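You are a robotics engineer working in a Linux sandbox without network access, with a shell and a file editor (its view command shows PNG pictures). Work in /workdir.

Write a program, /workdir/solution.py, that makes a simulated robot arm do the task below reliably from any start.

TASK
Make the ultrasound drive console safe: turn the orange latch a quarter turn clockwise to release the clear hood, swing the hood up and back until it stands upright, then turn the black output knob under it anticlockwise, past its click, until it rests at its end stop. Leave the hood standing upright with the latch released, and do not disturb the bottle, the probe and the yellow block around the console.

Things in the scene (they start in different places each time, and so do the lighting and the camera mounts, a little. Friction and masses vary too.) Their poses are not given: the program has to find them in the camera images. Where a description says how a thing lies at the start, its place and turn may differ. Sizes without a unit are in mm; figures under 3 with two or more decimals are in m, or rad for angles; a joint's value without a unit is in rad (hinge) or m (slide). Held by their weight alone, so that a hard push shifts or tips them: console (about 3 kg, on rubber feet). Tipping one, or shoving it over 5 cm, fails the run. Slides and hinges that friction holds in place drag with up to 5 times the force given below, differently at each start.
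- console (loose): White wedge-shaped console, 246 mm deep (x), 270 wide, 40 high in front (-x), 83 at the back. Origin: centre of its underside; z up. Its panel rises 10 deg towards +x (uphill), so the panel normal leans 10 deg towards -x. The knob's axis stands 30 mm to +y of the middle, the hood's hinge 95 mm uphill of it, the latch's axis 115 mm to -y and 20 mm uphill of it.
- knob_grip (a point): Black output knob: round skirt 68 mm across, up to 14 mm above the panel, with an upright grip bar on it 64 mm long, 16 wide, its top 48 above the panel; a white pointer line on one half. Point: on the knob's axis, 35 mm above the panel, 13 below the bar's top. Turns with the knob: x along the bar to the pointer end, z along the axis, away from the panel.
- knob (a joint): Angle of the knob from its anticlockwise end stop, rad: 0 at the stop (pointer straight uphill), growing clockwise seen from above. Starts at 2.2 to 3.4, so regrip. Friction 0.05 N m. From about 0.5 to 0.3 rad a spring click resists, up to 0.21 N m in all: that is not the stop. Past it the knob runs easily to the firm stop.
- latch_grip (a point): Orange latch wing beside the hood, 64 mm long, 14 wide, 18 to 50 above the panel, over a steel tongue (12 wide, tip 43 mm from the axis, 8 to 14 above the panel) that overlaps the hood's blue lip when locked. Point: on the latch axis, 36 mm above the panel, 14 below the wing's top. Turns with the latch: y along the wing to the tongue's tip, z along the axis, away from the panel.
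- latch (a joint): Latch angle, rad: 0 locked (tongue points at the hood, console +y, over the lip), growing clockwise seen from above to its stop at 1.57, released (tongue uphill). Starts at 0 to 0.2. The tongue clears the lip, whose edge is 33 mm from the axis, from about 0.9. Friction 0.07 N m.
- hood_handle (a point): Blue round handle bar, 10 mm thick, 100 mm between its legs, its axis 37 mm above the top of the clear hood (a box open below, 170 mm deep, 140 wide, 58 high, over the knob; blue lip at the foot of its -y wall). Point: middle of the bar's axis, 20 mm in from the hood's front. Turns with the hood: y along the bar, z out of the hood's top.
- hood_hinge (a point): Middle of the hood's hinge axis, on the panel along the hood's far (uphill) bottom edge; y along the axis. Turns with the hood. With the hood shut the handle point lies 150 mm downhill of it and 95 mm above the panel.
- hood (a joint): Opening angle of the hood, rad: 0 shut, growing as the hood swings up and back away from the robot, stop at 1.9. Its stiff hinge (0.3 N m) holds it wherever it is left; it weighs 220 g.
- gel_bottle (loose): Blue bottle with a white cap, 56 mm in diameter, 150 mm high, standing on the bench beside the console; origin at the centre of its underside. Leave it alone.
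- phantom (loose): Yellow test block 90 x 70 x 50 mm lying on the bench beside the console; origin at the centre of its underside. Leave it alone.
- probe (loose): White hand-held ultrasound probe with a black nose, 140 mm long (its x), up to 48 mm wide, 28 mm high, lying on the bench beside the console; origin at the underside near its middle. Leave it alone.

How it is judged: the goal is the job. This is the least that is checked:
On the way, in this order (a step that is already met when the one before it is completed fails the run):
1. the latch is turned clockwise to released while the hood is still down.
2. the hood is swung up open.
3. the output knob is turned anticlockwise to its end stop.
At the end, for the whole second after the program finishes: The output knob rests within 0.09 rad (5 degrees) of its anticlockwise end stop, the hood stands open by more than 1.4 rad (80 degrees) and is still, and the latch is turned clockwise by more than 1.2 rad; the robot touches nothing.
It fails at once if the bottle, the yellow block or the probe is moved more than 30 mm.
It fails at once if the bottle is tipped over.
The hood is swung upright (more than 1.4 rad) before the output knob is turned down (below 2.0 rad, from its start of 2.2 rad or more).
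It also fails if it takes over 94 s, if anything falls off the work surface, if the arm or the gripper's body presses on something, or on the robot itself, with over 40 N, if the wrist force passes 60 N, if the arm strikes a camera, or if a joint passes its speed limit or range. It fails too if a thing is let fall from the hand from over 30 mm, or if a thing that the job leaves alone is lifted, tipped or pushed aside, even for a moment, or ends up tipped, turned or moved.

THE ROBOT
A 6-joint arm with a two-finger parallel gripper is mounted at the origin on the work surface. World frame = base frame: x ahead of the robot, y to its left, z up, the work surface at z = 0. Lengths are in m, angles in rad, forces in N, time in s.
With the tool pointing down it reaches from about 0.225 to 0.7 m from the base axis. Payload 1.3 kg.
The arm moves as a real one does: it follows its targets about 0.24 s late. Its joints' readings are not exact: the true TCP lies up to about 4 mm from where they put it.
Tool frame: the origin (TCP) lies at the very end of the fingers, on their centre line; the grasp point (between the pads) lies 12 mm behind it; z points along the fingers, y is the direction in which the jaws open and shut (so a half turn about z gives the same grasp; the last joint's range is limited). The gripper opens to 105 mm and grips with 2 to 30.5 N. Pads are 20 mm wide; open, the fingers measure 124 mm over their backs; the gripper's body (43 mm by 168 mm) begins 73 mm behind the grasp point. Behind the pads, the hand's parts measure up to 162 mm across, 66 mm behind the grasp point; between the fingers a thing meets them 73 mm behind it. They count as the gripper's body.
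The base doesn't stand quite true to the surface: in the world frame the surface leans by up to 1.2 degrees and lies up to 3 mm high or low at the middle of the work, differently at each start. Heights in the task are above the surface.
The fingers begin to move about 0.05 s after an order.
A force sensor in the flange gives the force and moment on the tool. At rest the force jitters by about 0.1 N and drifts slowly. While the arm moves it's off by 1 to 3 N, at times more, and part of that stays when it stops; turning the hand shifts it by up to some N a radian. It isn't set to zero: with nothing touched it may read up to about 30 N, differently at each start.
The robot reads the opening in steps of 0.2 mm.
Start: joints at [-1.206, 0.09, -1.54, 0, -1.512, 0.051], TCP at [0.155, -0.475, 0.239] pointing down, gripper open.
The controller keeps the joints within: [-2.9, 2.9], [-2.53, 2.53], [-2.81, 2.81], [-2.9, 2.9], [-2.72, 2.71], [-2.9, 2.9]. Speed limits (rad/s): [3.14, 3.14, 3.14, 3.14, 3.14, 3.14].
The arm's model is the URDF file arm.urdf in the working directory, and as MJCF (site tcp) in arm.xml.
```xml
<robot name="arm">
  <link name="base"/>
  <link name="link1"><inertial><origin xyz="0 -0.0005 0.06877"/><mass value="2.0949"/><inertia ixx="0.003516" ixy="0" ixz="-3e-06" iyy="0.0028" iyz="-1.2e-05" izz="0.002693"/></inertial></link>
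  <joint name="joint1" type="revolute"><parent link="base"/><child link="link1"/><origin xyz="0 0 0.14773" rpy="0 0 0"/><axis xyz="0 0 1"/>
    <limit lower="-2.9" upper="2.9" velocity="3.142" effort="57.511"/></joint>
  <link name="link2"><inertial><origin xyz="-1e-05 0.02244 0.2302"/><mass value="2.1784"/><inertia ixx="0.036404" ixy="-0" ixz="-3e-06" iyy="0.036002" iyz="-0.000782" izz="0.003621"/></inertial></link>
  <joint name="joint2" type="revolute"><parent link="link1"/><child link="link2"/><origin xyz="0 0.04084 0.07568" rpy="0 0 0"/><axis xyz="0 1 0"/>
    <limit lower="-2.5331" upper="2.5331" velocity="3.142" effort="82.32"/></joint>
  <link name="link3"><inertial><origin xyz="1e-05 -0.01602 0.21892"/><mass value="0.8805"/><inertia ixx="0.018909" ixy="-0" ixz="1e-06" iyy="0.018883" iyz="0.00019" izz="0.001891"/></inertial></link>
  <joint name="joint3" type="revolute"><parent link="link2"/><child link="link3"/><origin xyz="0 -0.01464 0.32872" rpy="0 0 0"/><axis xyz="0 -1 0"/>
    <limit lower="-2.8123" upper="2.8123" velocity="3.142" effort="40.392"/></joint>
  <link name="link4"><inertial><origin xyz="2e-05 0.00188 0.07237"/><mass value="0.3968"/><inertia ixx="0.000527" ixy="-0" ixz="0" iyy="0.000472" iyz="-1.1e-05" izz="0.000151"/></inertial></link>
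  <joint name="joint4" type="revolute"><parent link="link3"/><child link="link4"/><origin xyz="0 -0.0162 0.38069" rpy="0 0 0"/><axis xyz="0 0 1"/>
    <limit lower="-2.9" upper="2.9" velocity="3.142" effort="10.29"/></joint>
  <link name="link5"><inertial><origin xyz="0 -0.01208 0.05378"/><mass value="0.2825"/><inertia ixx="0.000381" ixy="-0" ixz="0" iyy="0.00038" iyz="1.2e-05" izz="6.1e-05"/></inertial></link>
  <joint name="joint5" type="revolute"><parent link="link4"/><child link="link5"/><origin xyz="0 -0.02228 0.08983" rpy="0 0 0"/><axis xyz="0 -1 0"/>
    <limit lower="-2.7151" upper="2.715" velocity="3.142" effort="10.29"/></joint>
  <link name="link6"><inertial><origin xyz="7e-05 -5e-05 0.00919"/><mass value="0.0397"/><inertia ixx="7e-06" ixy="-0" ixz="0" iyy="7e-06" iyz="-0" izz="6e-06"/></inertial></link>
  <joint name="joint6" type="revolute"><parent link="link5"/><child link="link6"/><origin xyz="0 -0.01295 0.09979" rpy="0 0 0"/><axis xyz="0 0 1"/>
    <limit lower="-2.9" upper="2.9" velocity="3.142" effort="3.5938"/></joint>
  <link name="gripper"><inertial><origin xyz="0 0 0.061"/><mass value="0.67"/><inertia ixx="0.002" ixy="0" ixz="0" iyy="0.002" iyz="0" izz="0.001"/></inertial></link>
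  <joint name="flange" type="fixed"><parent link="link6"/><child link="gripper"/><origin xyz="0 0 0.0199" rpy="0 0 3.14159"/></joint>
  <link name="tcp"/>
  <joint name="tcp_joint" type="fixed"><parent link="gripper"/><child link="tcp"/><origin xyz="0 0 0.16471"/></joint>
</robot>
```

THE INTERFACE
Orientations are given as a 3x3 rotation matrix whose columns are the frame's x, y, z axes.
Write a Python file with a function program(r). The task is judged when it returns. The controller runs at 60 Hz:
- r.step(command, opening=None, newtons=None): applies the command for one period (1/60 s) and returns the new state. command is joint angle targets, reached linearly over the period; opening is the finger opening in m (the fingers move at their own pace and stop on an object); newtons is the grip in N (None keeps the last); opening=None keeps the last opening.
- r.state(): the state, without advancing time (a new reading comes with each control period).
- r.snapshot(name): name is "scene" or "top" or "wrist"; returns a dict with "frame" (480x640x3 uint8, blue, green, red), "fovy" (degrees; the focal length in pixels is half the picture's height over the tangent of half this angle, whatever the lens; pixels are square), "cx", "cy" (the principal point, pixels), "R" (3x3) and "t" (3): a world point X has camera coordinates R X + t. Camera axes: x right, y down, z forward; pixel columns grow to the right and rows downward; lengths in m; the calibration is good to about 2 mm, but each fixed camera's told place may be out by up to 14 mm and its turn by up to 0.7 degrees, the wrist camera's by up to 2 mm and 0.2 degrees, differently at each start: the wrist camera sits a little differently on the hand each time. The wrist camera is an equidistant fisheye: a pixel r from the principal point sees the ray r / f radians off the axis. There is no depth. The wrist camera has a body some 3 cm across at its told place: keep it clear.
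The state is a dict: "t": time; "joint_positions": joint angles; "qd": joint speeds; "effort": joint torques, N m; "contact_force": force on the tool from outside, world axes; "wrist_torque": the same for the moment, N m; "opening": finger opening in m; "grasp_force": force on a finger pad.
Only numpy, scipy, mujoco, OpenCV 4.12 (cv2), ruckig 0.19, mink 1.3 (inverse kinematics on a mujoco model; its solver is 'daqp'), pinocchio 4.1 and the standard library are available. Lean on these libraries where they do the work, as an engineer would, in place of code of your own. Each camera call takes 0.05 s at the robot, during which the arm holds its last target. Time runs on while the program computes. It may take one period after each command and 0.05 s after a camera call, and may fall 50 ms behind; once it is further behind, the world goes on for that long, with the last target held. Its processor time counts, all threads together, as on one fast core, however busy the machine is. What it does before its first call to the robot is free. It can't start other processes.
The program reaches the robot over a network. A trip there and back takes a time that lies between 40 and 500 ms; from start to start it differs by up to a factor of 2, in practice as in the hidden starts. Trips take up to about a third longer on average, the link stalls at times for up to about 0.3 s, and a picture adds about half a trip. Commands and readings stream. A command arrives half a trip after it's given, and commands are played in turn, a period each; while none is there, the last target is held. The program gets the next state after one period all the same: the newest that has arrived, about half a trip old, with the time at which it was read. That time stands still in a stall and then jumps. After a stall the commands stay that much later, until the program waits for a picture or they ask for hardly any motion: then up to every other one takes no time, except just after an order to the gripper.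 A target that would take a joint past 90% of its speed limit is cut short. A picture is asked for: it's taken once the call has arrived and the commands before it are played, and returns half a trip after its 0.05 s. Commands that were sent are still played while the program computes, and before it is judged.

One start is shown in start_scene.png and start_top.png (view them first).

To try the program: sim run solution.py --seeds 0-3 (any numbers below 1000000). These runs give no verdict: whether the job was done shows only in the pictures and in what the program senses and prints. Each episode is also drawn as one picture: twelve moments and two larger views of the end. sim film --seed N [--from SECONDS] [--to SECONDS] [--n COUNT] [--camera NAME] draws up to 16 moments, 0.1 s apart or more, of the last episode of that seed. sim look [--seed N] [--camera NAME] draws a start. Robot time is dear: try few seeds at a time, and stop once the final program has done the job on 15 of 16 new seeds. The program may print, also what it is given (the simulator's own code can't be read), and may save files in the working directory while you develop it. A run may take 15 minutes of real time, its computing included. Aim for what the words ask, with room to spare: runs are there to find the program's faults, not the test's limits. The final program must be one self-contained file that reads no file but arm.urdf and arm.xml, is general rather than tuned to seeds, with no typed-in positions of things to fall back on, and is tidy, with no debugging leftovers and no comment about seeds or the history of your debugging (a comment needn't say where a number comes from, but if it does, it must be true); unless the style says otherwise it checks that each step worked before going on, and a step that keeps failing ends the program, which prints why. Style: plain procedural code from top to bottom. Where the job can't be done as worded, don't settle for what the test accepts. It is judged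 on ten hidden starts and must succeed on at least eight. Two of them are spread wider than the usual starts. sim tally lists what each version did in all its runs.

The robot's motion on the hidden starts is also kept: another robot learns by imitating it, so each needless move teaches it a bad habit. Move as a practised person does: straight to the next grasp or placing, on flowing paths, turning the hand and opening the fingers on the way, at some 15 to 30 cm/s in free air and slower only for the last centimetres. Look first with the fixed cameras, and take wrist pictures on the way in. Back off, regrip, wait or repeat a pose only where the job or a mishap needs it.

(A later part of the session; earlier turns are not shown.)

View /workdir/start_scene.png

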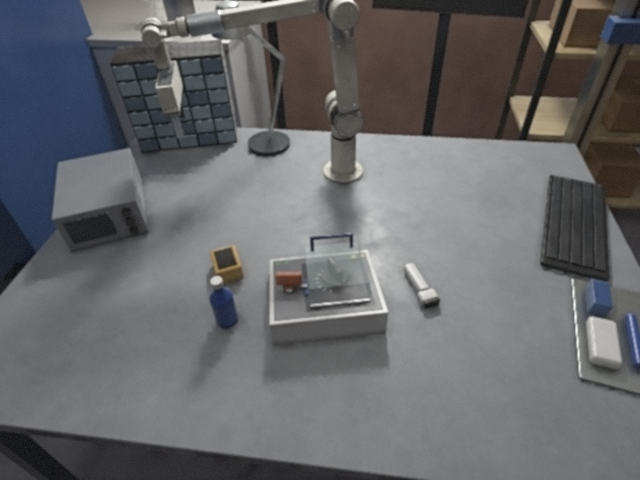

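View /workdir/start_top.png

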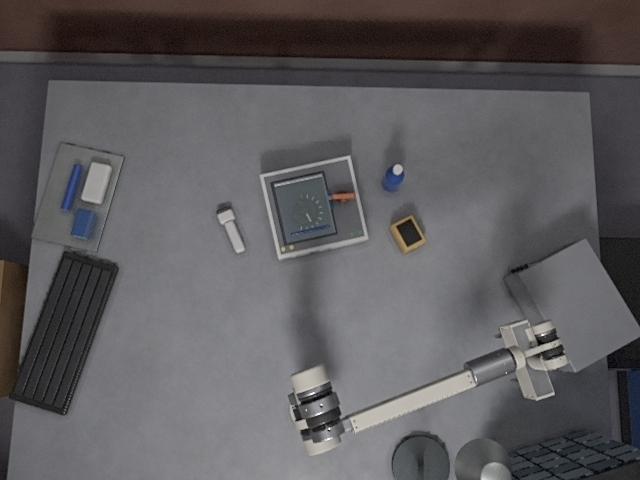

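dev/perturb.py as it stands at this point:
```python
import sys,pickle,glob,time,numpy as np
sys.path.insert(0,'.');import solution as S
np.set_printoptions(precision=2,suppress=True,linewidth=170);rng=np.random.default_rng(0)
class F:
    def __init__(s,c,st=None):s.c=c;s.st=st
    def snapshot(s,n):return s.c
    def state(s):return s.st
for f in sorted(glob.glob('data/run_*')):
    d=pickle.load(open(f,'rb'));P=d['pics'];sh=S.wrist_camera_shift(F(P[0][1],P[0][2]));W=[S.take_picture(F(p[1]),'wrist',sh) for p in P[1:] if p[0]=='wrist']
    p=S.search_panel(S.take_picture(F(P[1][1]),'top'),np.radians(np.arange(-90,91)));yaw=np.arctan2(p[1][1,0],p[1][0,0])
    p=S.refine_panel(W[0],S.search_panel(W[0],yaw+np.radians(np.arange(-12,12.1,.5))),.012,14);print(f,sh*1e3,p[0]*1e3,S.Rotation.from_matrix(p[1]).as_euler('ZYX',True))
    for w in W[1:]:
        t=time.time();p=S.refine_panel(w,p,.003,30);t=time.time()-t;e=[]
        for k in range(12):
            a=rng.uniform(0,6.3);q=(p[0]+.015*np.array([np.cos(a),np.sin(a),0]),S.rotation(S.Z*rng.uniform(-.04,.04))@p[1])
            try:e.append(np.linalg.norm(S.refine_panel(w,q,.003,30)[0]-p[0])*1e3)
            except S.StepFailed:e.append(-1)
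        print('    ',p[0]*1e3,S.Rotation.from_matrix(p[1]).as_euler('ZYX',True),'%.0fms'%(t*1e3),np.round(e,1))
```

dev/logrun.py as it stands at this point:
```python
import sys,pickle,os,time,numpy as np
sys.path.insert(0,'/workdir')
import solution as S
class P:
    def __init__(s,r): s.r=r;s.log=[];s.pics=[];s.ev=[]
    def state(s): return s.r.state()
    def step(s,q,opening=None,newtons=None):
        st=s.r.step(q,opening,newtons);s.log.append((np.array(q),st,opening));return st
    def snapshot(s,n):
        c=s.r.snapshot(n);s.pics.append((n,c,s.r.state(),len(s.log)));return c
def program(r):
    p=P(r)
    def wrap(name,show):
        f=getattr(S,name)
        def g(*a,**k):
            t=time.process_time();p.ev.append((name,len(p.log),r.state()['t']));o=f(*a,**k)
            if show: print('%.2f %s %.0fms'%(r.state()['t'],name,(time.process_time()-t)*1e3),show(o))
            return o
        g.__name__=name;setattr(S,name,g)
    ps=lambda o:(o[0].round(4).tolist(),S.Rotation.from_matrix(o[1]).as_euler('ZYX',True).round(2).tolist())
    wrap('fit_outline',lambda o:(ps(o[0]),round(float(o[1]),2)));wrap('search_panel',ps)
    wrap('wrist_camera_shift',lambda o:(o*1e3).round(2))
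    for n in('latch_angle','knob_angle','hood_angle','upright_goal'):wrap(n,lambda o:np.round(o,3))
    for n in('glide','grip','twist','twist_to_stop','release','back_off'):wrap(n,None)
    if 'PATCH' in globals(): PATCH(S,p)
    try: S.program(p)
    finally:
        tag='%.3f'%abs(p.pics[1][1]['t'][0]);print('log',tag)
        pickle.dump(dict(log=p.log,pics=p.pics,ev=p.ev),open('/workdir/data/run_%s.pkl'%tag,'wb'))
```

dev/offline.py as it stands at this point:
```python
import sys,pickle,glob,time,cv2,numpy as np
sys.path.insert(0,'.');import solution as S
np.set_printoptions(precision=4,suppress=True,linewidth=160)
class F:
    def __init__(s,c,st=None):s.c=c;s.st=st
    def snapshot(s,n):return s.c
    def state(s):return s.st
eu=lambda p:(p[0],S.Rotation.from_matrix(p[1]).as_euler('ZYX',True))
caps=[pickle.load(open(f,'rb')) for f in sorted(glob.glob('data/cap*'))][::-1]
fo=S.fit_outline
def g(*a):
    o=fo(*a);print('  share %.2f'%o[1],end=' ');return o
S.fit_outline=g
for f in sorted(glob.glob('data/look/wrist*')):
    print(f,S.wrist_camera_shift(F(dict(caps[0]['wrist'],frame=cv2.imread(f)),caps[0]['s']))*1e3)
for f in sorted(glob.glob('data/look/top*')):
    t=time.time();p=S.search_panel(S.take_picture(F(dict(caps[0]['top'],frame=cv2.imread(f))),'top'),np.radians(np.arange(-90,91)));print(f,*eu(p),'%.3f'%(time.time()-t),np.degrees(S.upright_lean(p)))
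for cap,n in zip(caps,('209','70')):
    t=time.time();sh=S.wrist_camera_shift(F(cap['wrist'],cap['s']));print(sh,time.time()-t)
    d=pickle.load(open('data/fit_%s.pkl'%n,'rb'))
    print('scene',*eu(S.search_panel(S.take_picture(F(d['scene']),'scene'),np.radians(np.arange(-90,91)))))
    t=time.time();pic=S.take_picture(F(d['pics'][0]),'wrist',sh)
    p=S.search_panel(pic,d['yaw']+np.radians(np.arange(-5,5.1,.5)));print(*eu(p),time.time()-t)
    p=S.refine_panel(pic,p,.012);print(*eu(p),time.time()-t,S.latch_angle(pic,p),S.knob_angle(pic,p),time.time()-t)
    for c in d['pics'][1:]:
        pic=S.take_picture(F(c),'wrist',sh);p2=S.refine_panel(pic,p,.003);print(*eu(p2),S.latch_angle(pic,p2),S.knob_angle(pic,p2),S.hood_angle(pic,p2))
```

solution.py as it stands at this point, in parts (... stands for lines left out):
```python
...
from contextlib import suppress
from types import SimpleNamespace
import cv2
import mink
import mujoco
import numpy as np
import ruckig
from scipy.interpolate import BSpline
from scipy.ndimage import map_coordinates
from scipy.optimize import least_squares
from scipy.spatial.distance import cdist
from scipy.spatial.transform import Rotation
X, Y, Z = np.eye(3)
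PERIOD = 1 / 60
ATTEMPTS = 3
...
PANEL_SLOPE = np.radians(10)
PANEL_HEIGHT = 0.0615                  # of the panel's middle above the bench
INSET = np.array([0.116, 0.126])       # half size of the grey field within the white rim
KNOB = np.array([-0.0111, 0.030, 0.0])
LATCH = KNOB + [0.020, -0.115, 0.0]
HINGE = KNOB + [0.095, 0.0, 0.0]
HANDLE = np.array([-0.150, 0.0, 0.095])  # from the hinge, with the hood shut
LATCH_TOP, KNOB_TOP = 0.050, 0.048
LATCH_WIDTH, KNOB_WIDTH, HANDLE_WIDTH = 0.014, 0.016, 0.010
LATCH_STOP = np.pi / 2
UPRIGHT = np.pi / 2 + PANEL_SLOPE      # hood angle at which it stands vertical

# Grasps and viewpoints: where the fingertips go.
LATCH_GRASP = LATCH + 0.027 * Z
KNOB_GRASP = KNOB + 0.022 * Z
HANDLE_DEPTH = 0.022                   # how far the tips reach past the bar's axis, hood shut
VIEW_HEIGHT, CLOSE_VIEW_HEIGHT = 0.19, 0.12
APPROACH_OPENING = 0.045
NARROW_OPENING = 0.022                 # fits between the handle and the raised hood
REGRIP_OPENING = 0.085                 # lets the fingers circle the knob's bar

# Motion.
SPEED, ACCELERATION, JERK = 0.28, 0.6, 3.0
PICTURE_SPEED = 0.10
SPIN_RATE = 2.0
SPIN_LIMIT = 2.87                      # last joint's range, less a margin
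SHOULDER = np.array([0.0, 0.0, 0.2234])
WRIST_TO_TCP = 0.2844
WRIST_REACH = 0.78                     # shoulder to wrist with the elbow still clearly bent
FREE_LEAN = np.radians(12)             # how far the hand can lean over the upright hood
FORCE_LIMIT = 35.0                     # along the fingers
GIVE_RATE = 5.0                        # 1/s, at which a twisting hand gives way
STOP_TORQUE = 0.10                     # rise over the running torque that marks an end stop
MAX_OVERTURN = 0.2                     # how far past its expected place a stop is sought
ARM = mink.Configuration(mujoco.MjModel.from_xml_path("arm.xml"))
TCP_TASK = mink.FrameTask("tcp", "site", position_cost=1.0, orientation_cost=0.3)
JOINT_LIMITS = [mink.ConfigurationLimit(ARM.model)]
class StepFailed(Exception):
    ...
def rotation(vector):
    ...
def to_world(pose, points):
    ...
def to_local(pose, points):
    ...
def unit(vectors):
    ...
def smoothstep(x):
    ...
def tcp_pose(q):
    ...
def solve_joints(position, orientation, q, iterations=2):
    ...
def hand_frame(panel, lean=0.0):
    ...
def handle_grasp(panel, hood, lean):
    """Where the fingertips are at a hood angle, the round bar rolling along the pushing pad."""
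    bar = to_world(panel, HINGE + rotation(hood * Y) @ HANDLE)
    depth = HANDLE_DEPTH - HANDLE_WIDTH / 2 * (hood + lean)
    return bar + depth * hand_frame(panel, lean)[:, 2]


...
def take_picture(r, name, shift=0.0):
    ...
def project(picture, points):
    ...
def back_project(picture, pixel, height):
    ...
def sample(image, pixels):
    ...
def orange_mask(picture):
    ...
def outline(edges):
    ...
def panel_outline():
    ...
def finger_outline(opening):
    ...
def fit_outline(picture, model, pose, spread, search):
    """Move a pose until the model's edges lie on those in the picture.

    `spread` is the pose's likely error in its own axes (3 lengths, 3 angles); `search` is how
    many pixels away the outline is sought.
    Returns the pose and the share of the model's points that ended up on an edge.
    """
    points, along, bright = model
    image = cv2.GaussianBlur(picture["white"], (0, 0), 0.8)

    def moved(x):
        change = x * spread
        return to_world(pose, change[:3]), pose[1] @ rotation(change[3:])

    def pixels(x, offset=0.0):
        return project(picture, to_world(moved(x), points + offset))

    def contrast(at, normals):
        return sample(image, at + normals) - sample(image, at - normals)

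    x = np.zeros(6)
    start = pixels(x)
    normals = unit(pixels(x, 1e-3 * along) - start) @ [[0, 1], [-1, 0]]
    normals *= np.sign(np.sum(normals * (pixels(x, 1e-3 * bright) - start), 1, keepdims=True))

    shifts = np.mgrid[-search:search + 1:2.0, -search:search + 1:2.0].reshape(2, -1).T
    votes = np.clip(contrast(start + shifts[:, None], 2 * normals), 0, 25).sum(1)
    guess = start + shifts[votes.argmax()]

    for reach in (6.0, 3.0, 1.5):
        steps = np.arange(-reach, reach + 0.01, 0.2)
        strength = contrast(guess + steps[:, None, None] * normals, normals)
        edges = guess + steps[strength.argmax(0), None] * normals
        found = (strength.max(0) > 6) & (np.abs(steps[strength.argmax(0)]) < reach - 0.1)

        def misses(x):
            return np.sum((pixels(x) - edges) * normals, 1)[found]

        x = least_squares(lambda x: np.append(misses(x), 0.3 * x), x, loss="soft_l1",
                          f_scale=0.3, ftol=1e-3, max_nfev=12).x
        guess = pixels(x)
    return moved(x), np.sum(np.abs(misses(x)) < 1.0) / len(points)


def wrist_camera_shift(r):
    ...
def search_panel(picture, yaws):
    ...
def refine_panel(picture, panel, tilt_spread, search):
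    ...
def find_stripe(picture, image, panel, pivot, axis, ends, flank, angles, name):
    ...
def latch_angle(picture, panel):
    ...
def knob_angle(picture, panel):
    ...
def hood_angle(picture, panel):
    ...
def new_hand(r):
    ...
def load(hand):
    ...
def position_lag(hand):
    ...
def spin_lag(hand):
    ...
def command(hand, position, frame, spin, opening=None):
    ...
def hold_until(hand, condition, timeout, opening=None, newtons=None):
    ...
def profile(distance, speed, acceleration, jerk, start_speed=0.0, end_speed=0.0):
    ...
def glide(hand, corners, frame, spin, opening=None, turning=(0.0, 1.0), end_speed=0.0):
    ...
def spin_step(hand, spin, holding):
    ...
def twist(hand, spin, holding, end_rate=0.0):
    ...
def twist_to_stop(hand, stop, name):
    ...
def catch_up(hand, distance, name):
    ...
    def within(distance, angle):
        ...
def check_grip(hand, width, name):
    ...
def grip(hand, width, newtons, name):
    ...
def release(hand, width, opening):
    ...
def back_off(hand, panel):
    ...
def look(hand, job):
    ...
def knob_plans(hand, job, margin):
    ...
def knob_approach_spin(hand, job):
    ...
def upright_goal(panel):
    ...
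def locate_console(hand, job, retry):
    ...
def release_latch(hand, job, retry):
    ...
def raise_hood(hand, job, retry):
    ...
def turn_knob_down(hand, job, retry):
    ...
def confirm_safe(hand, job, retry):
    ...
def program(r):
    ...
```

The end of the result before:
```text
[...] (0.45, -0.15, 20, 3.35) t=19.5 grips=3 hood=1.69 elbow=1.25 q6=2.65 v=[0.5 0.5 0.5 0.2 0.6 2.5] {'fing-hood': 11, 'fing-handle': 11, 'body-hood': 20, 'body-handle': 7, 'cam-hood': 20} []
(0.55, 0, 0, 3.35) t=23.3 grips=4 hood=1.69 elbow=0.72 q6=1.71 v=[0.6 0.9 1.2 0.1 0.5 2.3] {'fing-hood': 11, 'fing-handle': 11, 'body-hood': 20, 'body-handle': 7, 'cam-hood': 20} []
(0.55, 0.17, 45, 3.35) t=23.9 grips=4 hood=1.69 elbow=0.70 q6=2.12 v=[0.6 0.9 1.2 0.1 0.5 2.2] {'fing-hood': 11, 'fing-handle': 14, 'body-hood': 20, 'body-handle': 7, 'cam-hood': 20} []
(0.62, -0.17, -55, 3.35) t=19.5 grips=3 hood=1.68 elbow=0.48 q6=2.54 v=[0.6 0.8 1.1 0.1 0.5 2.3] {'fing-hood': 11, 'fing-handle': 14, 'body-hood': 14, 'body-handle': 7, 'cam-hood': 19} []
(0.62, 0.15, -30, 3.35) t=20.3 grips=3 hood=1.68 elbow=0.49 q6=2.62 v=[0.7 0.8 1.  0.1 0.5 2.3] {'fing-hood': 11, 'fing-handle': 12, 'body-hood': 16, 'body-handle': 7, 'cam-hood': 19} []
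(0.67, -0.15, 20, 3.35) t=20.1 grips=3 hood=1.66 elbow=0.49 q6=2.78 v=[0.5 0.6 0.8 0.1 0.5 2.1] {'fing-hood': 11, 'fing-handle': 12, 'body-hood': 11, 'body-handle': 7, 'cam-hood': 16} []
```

```bash
cd /workdir; sed -i 's/2 \* normals), 0, 25)/search \/ 5 * normals), 0, 80)/; s/for reach in (6.0, 3.0, 1.5):/for reach in (search \/ 3, 4.0, 1.5):/' solution.py; sed -i 's/range(12)/range(20)/' dev/perturb.py; python dev/perturb.py | cut -c1-170; python - <<'E'
import sys,pickle,glob,cv2,numpy as np
sys.path.insert(0,'.');import solution as S
class F:
    def __init__(s,c,st=None):s.c=c;s.st=st
    def snapshot(s,n):return s.c
    def state(s):return s.st
c=pickle.load(open('data/cap_0_1086.pkl','rb'))
for f in sorted(glob.glob('data/look/wrist*')): print((S.wrist_camera_shift(F(dict(c['wrist'],frame=cv2.imread(f)),c['s']))*1e3).round(1),end=' ')
E
sim run dev/logrun.py --seeds 5,6 | grep -v -e _angle -e search
```

```text
data/run_0.003.pkl [1.59 2.98 0.51] [575.11 -14.53  66.62] [ -9.95 -10.36   1.16]
     [576.59 -14.16  65.96] [-10.05 -10.42   1.01] 16ms [0.2 0.3 0.  0.  0.1 0.2 0.2 0.2 0.  0.1 0.2 0.  0.1 0.  0.  0.1 0.  0.1 0.1 0.1]
     [576.43 -14.6   66.44] [-10.03 -10.39   1.1 ] 16ms [0.2 0.1 0.1 0.1 0.2 0.1 0.  0.2 0.1 0.3 0.1 0.1 0.1 0.2 0.2 0.1 0.1 0.1 0.1 0.1]
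data/run_0.004.pkl [ 0.98  1.91 -0.13] [526.44 -69.1   62.04] [ 15.31 -11.49  -0.1 ]
     [525.69 -69.36  62.6 ] [ 15.32 -11.8   -0.09] 16ms [0.  0.  0.1 0.1 0.  0.1 0.1 0.1 0.1 0.1 0.1 0.1 0.  0.1 0.1 0.1 0.1 0.  0.1 0.1]
     [525.55 -69.14  62.91] [ 15.28 -11.72  -0.07] 13ms [0.  0.  0.  0.1 0.1 0.  0.  0.  0.  0.  0.  0.  0.  0.1 0.1 0.  0.  0.  0.1 0. ]
data/run_0.006.pkl [1.03 3.25 1.2 ] [612.79  17.63  63.02] [-17.29 -10.28   1.2 ]
     [615.25  15.2   62.17] [-17.82 -10.36   1.19] 14ms [0.1 0.1 0.2 0.3 0.1 0.  0.2 0.  0.  0.  0.2 0.1 0.1 0.1 0.1 0.  0.3 0.  0.  0. ]
     [615.14  15.92  63.51] [-17.62 -10.21   1.39] 14ms [0.  0.  0.1 0.  0.1 0.  0.  0.1 0.1 0.1 0.  0.  0.1 0.1 0.  0.1 0.1 0.  0.1 0. ]
data/run_0.009.pkl [1.31 0.22 1.29] [635.7  -32.75  63.04] [-12.06 -10.33   1.31]
     [638.7  -32.57  61.74] [-12.24 -10.34   1.16] 18ms [0.  0.1 0.1 0.  0.1 0.1 0.1 0.  0.1 0.  0.1 0.1 0.1 0.1 0.1 0.  0.  0.  0.1 0.1]
     [637.79 -33.36  62.46] [-12.32 -10.42   1.14] 13ms [0.1 0.1 0.1 0.1 0.  0.1 0.1 0.1 0.3 0.2 0.1 0.1 0.2 0.2 0.  0.  0.  0.  0.  0.2]
     [637.5  -33.6   62.79] [-12.33 -10.37   1.17] 14ms [0.1 0.  0.  0.1 0.  0.  0.  0.2 0.1 0.1 0.1 0.1 0.  0.1 0.2 0.  0.1 0.  0.1 0. ]
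data/run_0.016.pkl [1.01 0.99 2.36] [592.35 -91.75  66.34] [-25.99  -9.79  -0.26]
     [593.57 -92.93  66.16] [-26.12  -9.55  -0.17] 17ms [0.2 0.3 0.1 0.1 0.1 0.2 0.3 0.2 0.1 0.1 0.  0.1 0.2 0.2 0.2 0.2 0.3 0.1 0.  0.3]
     [593.   -93.    66.13] [-26.17  -9.81  -0.12] 16ms [0.1 0.  0.1 0.1 0.  0.  0.  0.1 0.1 0.  0.  0.  0.  0.  0.  0.1 0.  0.  0.  0. ]
data/run_0.017.pkl [ 1.48  2.37 -0.63] [ 541.6  -130.18   63.95] [ 1.62 -9.63  0.15]
     [ 541.09 -130.14   63.91] [ 1.69 -9.71  0.23] 18ms [0.  0.1 0.1 0.  0.1 0.1 0.1 0.  0.  0.1 0.1 0.  0.1 0.1 0.1 0.1 0.  0.1 0.  0.1]
     [ 541.26 -129.47   63.69] [ 1.66 -9.73  0.39] 13ms [0.1 0.  0.  0.  0.  0.  0.  0.  0.1 0.1 0.1 0.  0.  0.1 0.1 0.  0.1 0.1 0.1 0. ]
     [ 550.04 -129.56   64.16] [ 1.18 -9.63  0.34] 16ms [0. 0. 0. 0. 0. 0. 0. 0. 0. 0. 0. 0. 0. 0. 0. 0. 0. 0. 0. 0.]
     [ 549.76 -129.69   64.47] [ 1.19 -9.6   0.39] 15ms [0.  0.  0.1 0.  0.1 0.  0.  0.1 0.1 0.  0.1 0.  0.  0.  0.  0.  0.  0.  0.1 0.1]
     [ 549.67 -129.54   64.7 ] [ 1.16 -9.68  0.39] 15ms [0. 0. 0. 0. 0. 0. 0. 0. 0. 0. 0. 0. 0. 0. 0. 0. 0. 0. 0. 0.]
data/run_0.036.pkl [-0.47  2.72  0.57] [552.18  54.27  61.67] [-3.39 -9.54  0.14]
     [552.98  53.82  61.11] [-3.5  -9.47  0.19] 18ms [0.  0.  0.  0.1 0.  0.  0.  0.  0.  0.  0.  0.  0.  0.  0.  0.  0.  0.  0.  0. ]
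     [552.76  53.77  61.9 ] [-3.52 -9.45  0.17] 14ms [0.1 0.  0.1 0.  0.  0.  0.  0.1 0.  0.  0.1 0.  0.1 0.1 0.  0.  0.  0.  0.  0.1]
[-0.4  2.8  2. ] [1.4 3.1 1.9] [ 0.6  1.6 -0.4] [1.8 2.1 0. ] [1.3 2.8 0.7] [-1.   1.9 -0.4] [0.4 3.1 0.2] [ 0.4  1.  -0.6] [ 1.   3.3 -0.1] [-0.3  2.2  1.3] [ 0.9  2.1 -0. ] [0.9 1.4 0.3] [1.1 2.3 1.8] [ 1.   2.7 -0.7] [-0.6  0.2  1.1] [-0.3  2.7  1.1] seed 5: ran (25.67 s)
  peaks (forces smoothed over 0.04 s; joint_speed as a share of its limit): {'wrist_N': 9.19, 'joint_speed': 0.63}
  printed:
    0.11 fit_outline 9ms (([0.1532, -0.4746, 0.236], [-71.96, 0.16, 180.0]), 1.0)
    0.11 wrist_camera_shift 17ms [1.31 0.22 1.29]
    3.08 fit_outline 14ms (([0.6357, -0.0327, 0.063], [-12.06, -10.33, 1.31]), 0.66)
    6.88 upright_goal 2ms [1.745 0.157]
    14.81 fit_outline 20ms (([0.6344, -0.0332, 0.0624], [-12.03, -10.41, 1.29]), 0.9)
    24.22 fit_outline 18ms (([0.634, -0.0333, 0.0627], [-12.04, -10.35, 1.17]), 0.88)
    Done, as seen by the cameras: latch 1.58, hood 1.71, knob -0.01 rad.
    log 0.009
seed 6: ran (21.68 s)
  peaks (forces smoothed over 0.04 s; joint_speed as a share of its limit): {'wrist_N': 10.28, 'joint_speed': 0.66}
  printed:
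    0.10 fit_outline 10ms (([0.1526, -0.4733, 0.2385], [-71.96, 0.16, 180.0]), 1.0)
    0.10 wrist_camera_shift 18ms [ 1.48  2.37 -0.63]
    2.61 fit_outline 12ms (([0.5416, -0.1302, 0.0639], [1.62, -9.63, 0.15]), 0.68)
    6.28 upright_goal 2ms [1.745 0.   ]
    14.43 fit_outline 25ms (([0.5411, -0.1305, 0.0641], [1.62, -9.63, 0.34]), 0.88)
    20.09 fit_outline 17ms (([0.5408, -0.1304, 0.0648], [1.6, -9.71, 0.35]), 0.88)
    Done, as seen by the cameras: latch 1.58, hood 1.74, knob -0.02 rad.
    log 0.017
seed 5 drawn, picture: /workdir/pics/film_16_5.png
seed 6 drawn, picture: /workdir/pics/film_16_6.png
2 run
```

```bash
cd /workdir; cat > dev/res.py <<'E'
import sys,pickle,numpy as np
sys.path.insert(0,'.');import solution as S
np.set_printoptions(precision=1,suppress=True,linewidth=170)
for tag,yaw in zip(sys.argv[1::2],map(float,sys.argv[2::2])):
    Rp=S.Rotation.from_euler('ZY',[yaw,-10],True).as_matrix()
    d=pickle.load(open('data/run_%s.pkl'%tag,'rb'));L=d['log']
    P=[S.tcp_pose(s['joint_positions']) for q,s,o in L];R=np.array([p[1] for p in P])
    F=np.array([s['contact_force'] for q,s,o in L]);free=np.array([s['opening']>.0185 for q,s,o in L])
    A=np.concatenate([R,np.tile(np.eye(3),(len(R),1,1))],2)
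    x=np.linalg.lstsq(A[free].reshape(-1,6),F[free].ravel(),rcond=None)[0];res=(F-A@x)@Rp
    print(tag,'free max',abs(res[free]).max(0))
    st=np.where(free[:-1]&~free[1:])[0];en=np.where(~free[:-1]&free[1:])[0]
    for i,(a,b) in enumerate(zip(st,en)):
        p0=S.tcp_pose(L[a][0])[0];print(' grip, peak',np.linalg.norm(res[a:b],axis=1).max().round(1))
        for k in np.linspace(a+6,b-6,12 if i==1 else 3).astype(int): print('   F',res[k],'meas',(P[k][0]-p0)@Rp*1e3,'cmd',(S.tcp_pose(L[k][0])[0]-p0)@Rp*1e3)
E
python dev/res.py 0.009 -12 0.017 1.6; sim film --seed 5 --from 6 --to 16 --n 16 --camera wrist
```

```text
0.009 free max [1.5 2.  2. ]
 grip, peak 13.6
   F [-4.3  0.1  6.4] meas [-0.6  0.1  0.3] cmd [-0.2  0.   0.1]
   F [-0.8 -3.   3.8] meas [ 0.1 -0.2  0.3] cmd [-0.2 -0.1  0.3]
   F [ 1.6 -4.5  2. ] meas [ 0.5 -1.2  0.3] cmd [ 0.5 -1.1  0.3]
 grip, peak 10.3
   F [-4.5 -1.   5.9] meas [-0.9  0.   0.1] cmd [ 0. -0.  0.]
   F [-4.4 -0.8  6. ] meas [-0.9  0.   0.1] cmd [ 3.1 -0.1  4.8]
   F [ 0.8  0.6 -8.8] meas [-0.9 -0.   0.5] cmd [17.2 -0.6 23.6]
   F [-7.9 -0.8 -4.9] meas [12.9 -0.3 19.4] cmd [45.2 -1.2 50.3]
   F [-9.5 -1.8 -0.4] meas [40.9 -0.7 47.1] cmd [80.1 -1.7 71.7]
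   F [-7.1 -1.3 -3.2] meas [75.7 -1.1 69.3] cmd [118.5  -2.   84.8]
   F [-7.4 -1.1 -3. ] meas [113.5  -1.3  83. ] cmd [158.6  -2.2  89.1]
   F [-7.4 -1.9 -3.1] meas [153.2  -1.4  88. ] cmd [198.3  -2.1  84.4]
   F [-7.9 -1.2 -3.7] meas [192.7  -1.3  84.3] cmd [235.4  -1.8  71.1]
   F [-8.  -1.1 -2.8] meas [229.4  -1.1  72.2] cmd [261.2  -1.5  55.5]
   F [-9.4 -1.5 -2.1] meas [255.   -0.8  57.8] cmd [270.7  -1.3  48. ]
   F [-9.1 -1.3 -1.5] meas [267.1  -0.6  48.7] cmd [271.3  -1.3  47.4]
 grip, peak 4.9
   F [-0.1 -0.1  0.7] meas [ 0.2 -0.1  0.4] cmd [ 0.1 -0.   0.2]
   F [0.  0.7 1.3] meas [ 0.2 -0.1  0.4] cmd [ 0.2 -0.1  0.4]
   F [-2.6  0.6  3.3] meas [ 0.  -0.   0.4] cmd [ 0.1 -0.   0.4]
 grip, peak 2.3
   F [0.1 0.1 0.5] meas [-0.  -0.1 -0. ] cmd [-0. -0. -0.]
   F [ 0.2 -0.7  1.1] meas [-0.  -0.1 -0. ] cmd [-0.  -0.1 -0. ]
   F [-0.7 -0.7  1.5] meas [-0.1 -0.2 -0.1] cmd [-0.1 -0.2 -0.1]
0.017 free max [1.7 2.  2. ]
 grip, peak 10.5
   F [-4.  -0.1  4.9] meas [-0.3  0.   0.3] cmd [-0.1  0.   0.1]
   F [-2.5 -0.9  3.8] meas [ 0.  -0.2  0.4] cmd [-0.1 -0.1  0.3]
   F [-1.6 -4.1  2.8] meas [ 0.3 -0.6  0.4] cmd [ 0.2 -0.6  0.4]
 grip, peak 10.8
   F [-3.7  0.7  4.6] meas [-0.2 -0.   0.2] cmd [ 0. -0.  0.]
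   F [-3.7  0.4  4.6] meas [-0.2 -0.   0.2] cmd [ 2.6 -0.   4.1]
   F [ 0.6 -3.2 -9.9] meas [-0.1  0.1  1. ] cmd [17.2 -0.1 23.3]
   F [-4.5 -2.5 -7.8] meas [15.5  0.1 21.6] cmd [47.2 -0.1 51.1]
   F [-5.6 -2.3 -6.7] meas [43.3  0.1 47.1] cmd [84.6 -0.2 72.5]
   F [-5.4 -0.6 -8. ] meas [64.8  0.2 60.9] cmd [125.7  -0.2  84.3]
   F [-6.4 -1.6 -6.8] meas [108.3   0.2  78.6] cmd [165.6  -0.2  86.3]
   F [-6.5 -0.9 -6.1] meas [148.5   0.1  84.4] cmd [207.2  -0.1  78.6]
   F [-9.2 -0.3 -5. ] meas [190.    0.2  80.6] cmd [244.1  -0.1  62. ]
   F [-8.5 -0.3 -4. ] meas [227.7   0.2  68. ] cmd [265.1  -0.   47.3]
   F [-10.2  -0.9  -2.2] meas [255.4   0.3  51.8] cmd [269.9  -0.   43.2]
   F [-10.1  -0.3  -2. ] meas [264.8   0.3  44.6] cmd [269.9  -0.   43.2]
 grip, peak 8.3
   F [-2.8  0.7  4.1] meas [0.  0.1 0.4] cmd [0.  0.  0.1]
   F [-2.6  1.1  3.6] meas [0.  0.1 0.4] cmd [0.  0.1 0.4]
   F [-1.7  0.5  3.5] meas [0.1 0.1 0.4] cmd [0.1 0.1 0.4]
picture: /workdir/pics/part_0_5.png
```

```bash
cd /workdir; python - <<'E'
s=open('solution.py').read()
def rep(a,b):
    global s
    assert s.count(a)==1,(s.count(a),a);s=s.replace(a,b)
rep('''    """Where the fingertips are at a hood angle, the round bar rolling along the pushing pad."""
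''','''    """Where the fingertips go for a hood angle.

    The round bar rolls along the pads as the hood turns. Drawing the fingers out with it early
    in the swing keeps the hand from pushing at the hinge, which would slide the console.
    """
''')
rep("HANDLE_DEPTH - HANDLE_WIDTH / 2 * (hood + lean)","HANDLE_DEPTH - 0.0035 * np.tanh(2 * hood)")
rep("HANDLE_DEPTH = 0.022 ","HANDLE_DEPTH = 0.021 ")
open('solution.py','w').write(s)
E
sim run dev/logrun.py --seeds 5,6 | grep -v -e _angle -e search; python dev/res.py 0.009 -12 0.017 1.6 | grep -A13 -B0 -e 'grip' | awk 'length>0' | grep -v '^--' | sed -n '5,17p;31,43p'
```

View /workdir/pics/part_0_5.png

```text
seed 5: ran (25.67 s)
  peaks (forces smoothed over 0.04 s; joint_speed as a share of its limit): {'wrist_N': 8.65, 'joint_speed': 0.63}
  printed:
    0.11 fit_outline 10ms (([0.1532, -0.4746, 0.236], [-71.96, 0.16, 180.0]), 1.0)
    0.11 wrist_camera_shift 15ms [1.31 0.22 1.29]
    3.08 fit_outline 13ms (([0.6357, -0.0327, 0.063], [-12.06, -10.33, 1.31]), 0.66)
    6.88 upright_goal 1ms [1.745 0.157]
    14.81 fit_outline 22ms (([0.6344, -0.0332, 0.0625], [-12.03, -10.43, 1.27]), 0.91)
    24.22 fit_outline 15ms (([0.634, -0.0333, 0.0628], [-12.06, -10.37, 1.19]), 0.9)
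    Done, as seen by the cameras: latch 1.58, hood 1.73, knob -0.01 rad.
    log 0.009
seed 6: ran (21.91 s)
  peaks (forces smoothed over 0.04 s; joint_speed as a share of its limit): {'wrist_N': 12.37, 'joint_speed': 0.66}
  printed:
    0.10 fit_outline 9ms (([0.1526, -0.4733, 0.2385], [-71.96, 0.16, 180.0]), 1.0)
    0.10 wrist_camera_shift 15ms [ 1.48  2.37 -0.63]
    2.61 fit_outline 11ms (([0.5416, -0.1302, 0.0639], [1.62, -9.63, 0.15]), 0.68)
    6.28 upright_goal 1ms [1.745 0.   ]
    14.43 fit_outline 21ms (([0.541, -0.1305, 0.0641], [1.64, -9.66, 0.36]), 0.87)
    20.09 fit_outline 15ms (([0.5407, -0.1305, 0.0648], [1.59, -9.73, 0.35]), 0.88)
    confirm_safe, attempt 1: the hood's handle is not to be seen.
    confirm_safe, attempt 2: the hood's handle is not to be seen.
    confirm_safe, attempt 3: the hood's handle is not to be seen.
    Giving up: confirm_safe keeps failing.
    log 0.017
seed 5 drawn, picture: /workdir/pics/film_18_5.png
seed 6 drawn, picture: /workdir/pics/film_18_6.png
2 run
 grip, peak 10.0
   F [-4.1 -0.7  5.5] meas [-0.9  0.   0.1] cmd [ 0. -0.  0.]
   F [-4.  -0.5  5.6] meas [-0.9  0.   0.1] cmd [ 3.1 -0.1  4.8]
   F [ 0.7  0.6 -8.7] meas [-0.9 -0.   0.5] cmd [17.2 -0.6 23.8]
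   F [-7.3 -0.7 -5.1] meas [13.2 -0.3 19.8] cmd [45.1 -1.2 50.5]
   F [-8.8 -1.6 -1.3] meas [41.2 -0.7 47.3] cmd [80.  -1.7 71.3]
   F [-7.5 -1.3 -2.5] meas [75.9 -1.1 69.4] cmd [118.5  -2.   83.5]
   F [-7.9 -1.3 -1.5] meas [114.2  -1.3  83.1] cmd [158.7  -2.1  86.8]
   F [-7.4 -2.  -0.9] meas [154.4  -1.4  88. ] cmd [198.6  -2.   80.9]
   F [-7.2 -1.2 -1.2] meas [194.5  -1.3  83.8] cmd [235.9  -1.7  66.5]
   F [-7.2 -1.1  0. ] meas [231.7  -1.   71. ] cmd [261.9  -1.4  49.9]
   F [-7.9 -1.4  0.3] meas [257.6  -0.8  55.9] cmd [271.5  -1.2  42. ]
   F [-7.3 -1.2  0.7] meas [269.8  -0.6  46.3] cmd [272.1  -1.2  41.5]
 grip, peak 12.9
   F [-3.5  0.6  4.4] meas [-0.2 -0.   0.2] cmd [ 0. -0.  0.]
   F [-3.6  0.4  4.5] meas [-0.2 -0.   0.2] cmd [ 2.6 -0.   4.1]
   F [  1.   -3.2 -10.3] meas [-0.1  0.1  1. ] cmd [17.2 -0.1 23.6]
   F [ -0.8  -3.  -11. ] meas [16.3  0.1 21.9] cmd [47.2 -0.1 51.5]
   F [ -2.4  -3.1 -11.1] meas [43.   0.1 46.2] cmd [84.6 -0.2 72.3]
   F [-4.5 -0.9 -8.8] meas [64.3  0.1 60.3] cmd [125.7  -0.2  83.3]
   F [-6.4 -1.6 -5.9] meas [108.1   0.1  78.2] cmd [165.6  -0.2  84.3]
   F [-6.7 -0.7 -3.7] meas [148.7   0.   84. ] cmd [207.1  -0.1  75.4]
   F [-8.8 -0.1 -2.2] meas [190.8   0.   80. ] cmd [244.1  -0.1  57.7]
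   F [-7.1 -0.1 -1. ] meas [229.    0.1  67. ] cmd [265.1  -0.   42.2]
   F [-8.2 -0.9  0.5] meas [257.    0.2  50.3] cmd [269.8  -0.   38. ]
   F [-7.9 -0.2  0.8] meas [266.5   0.2  42.8] cmd [269.9  -0.   38. ]
```

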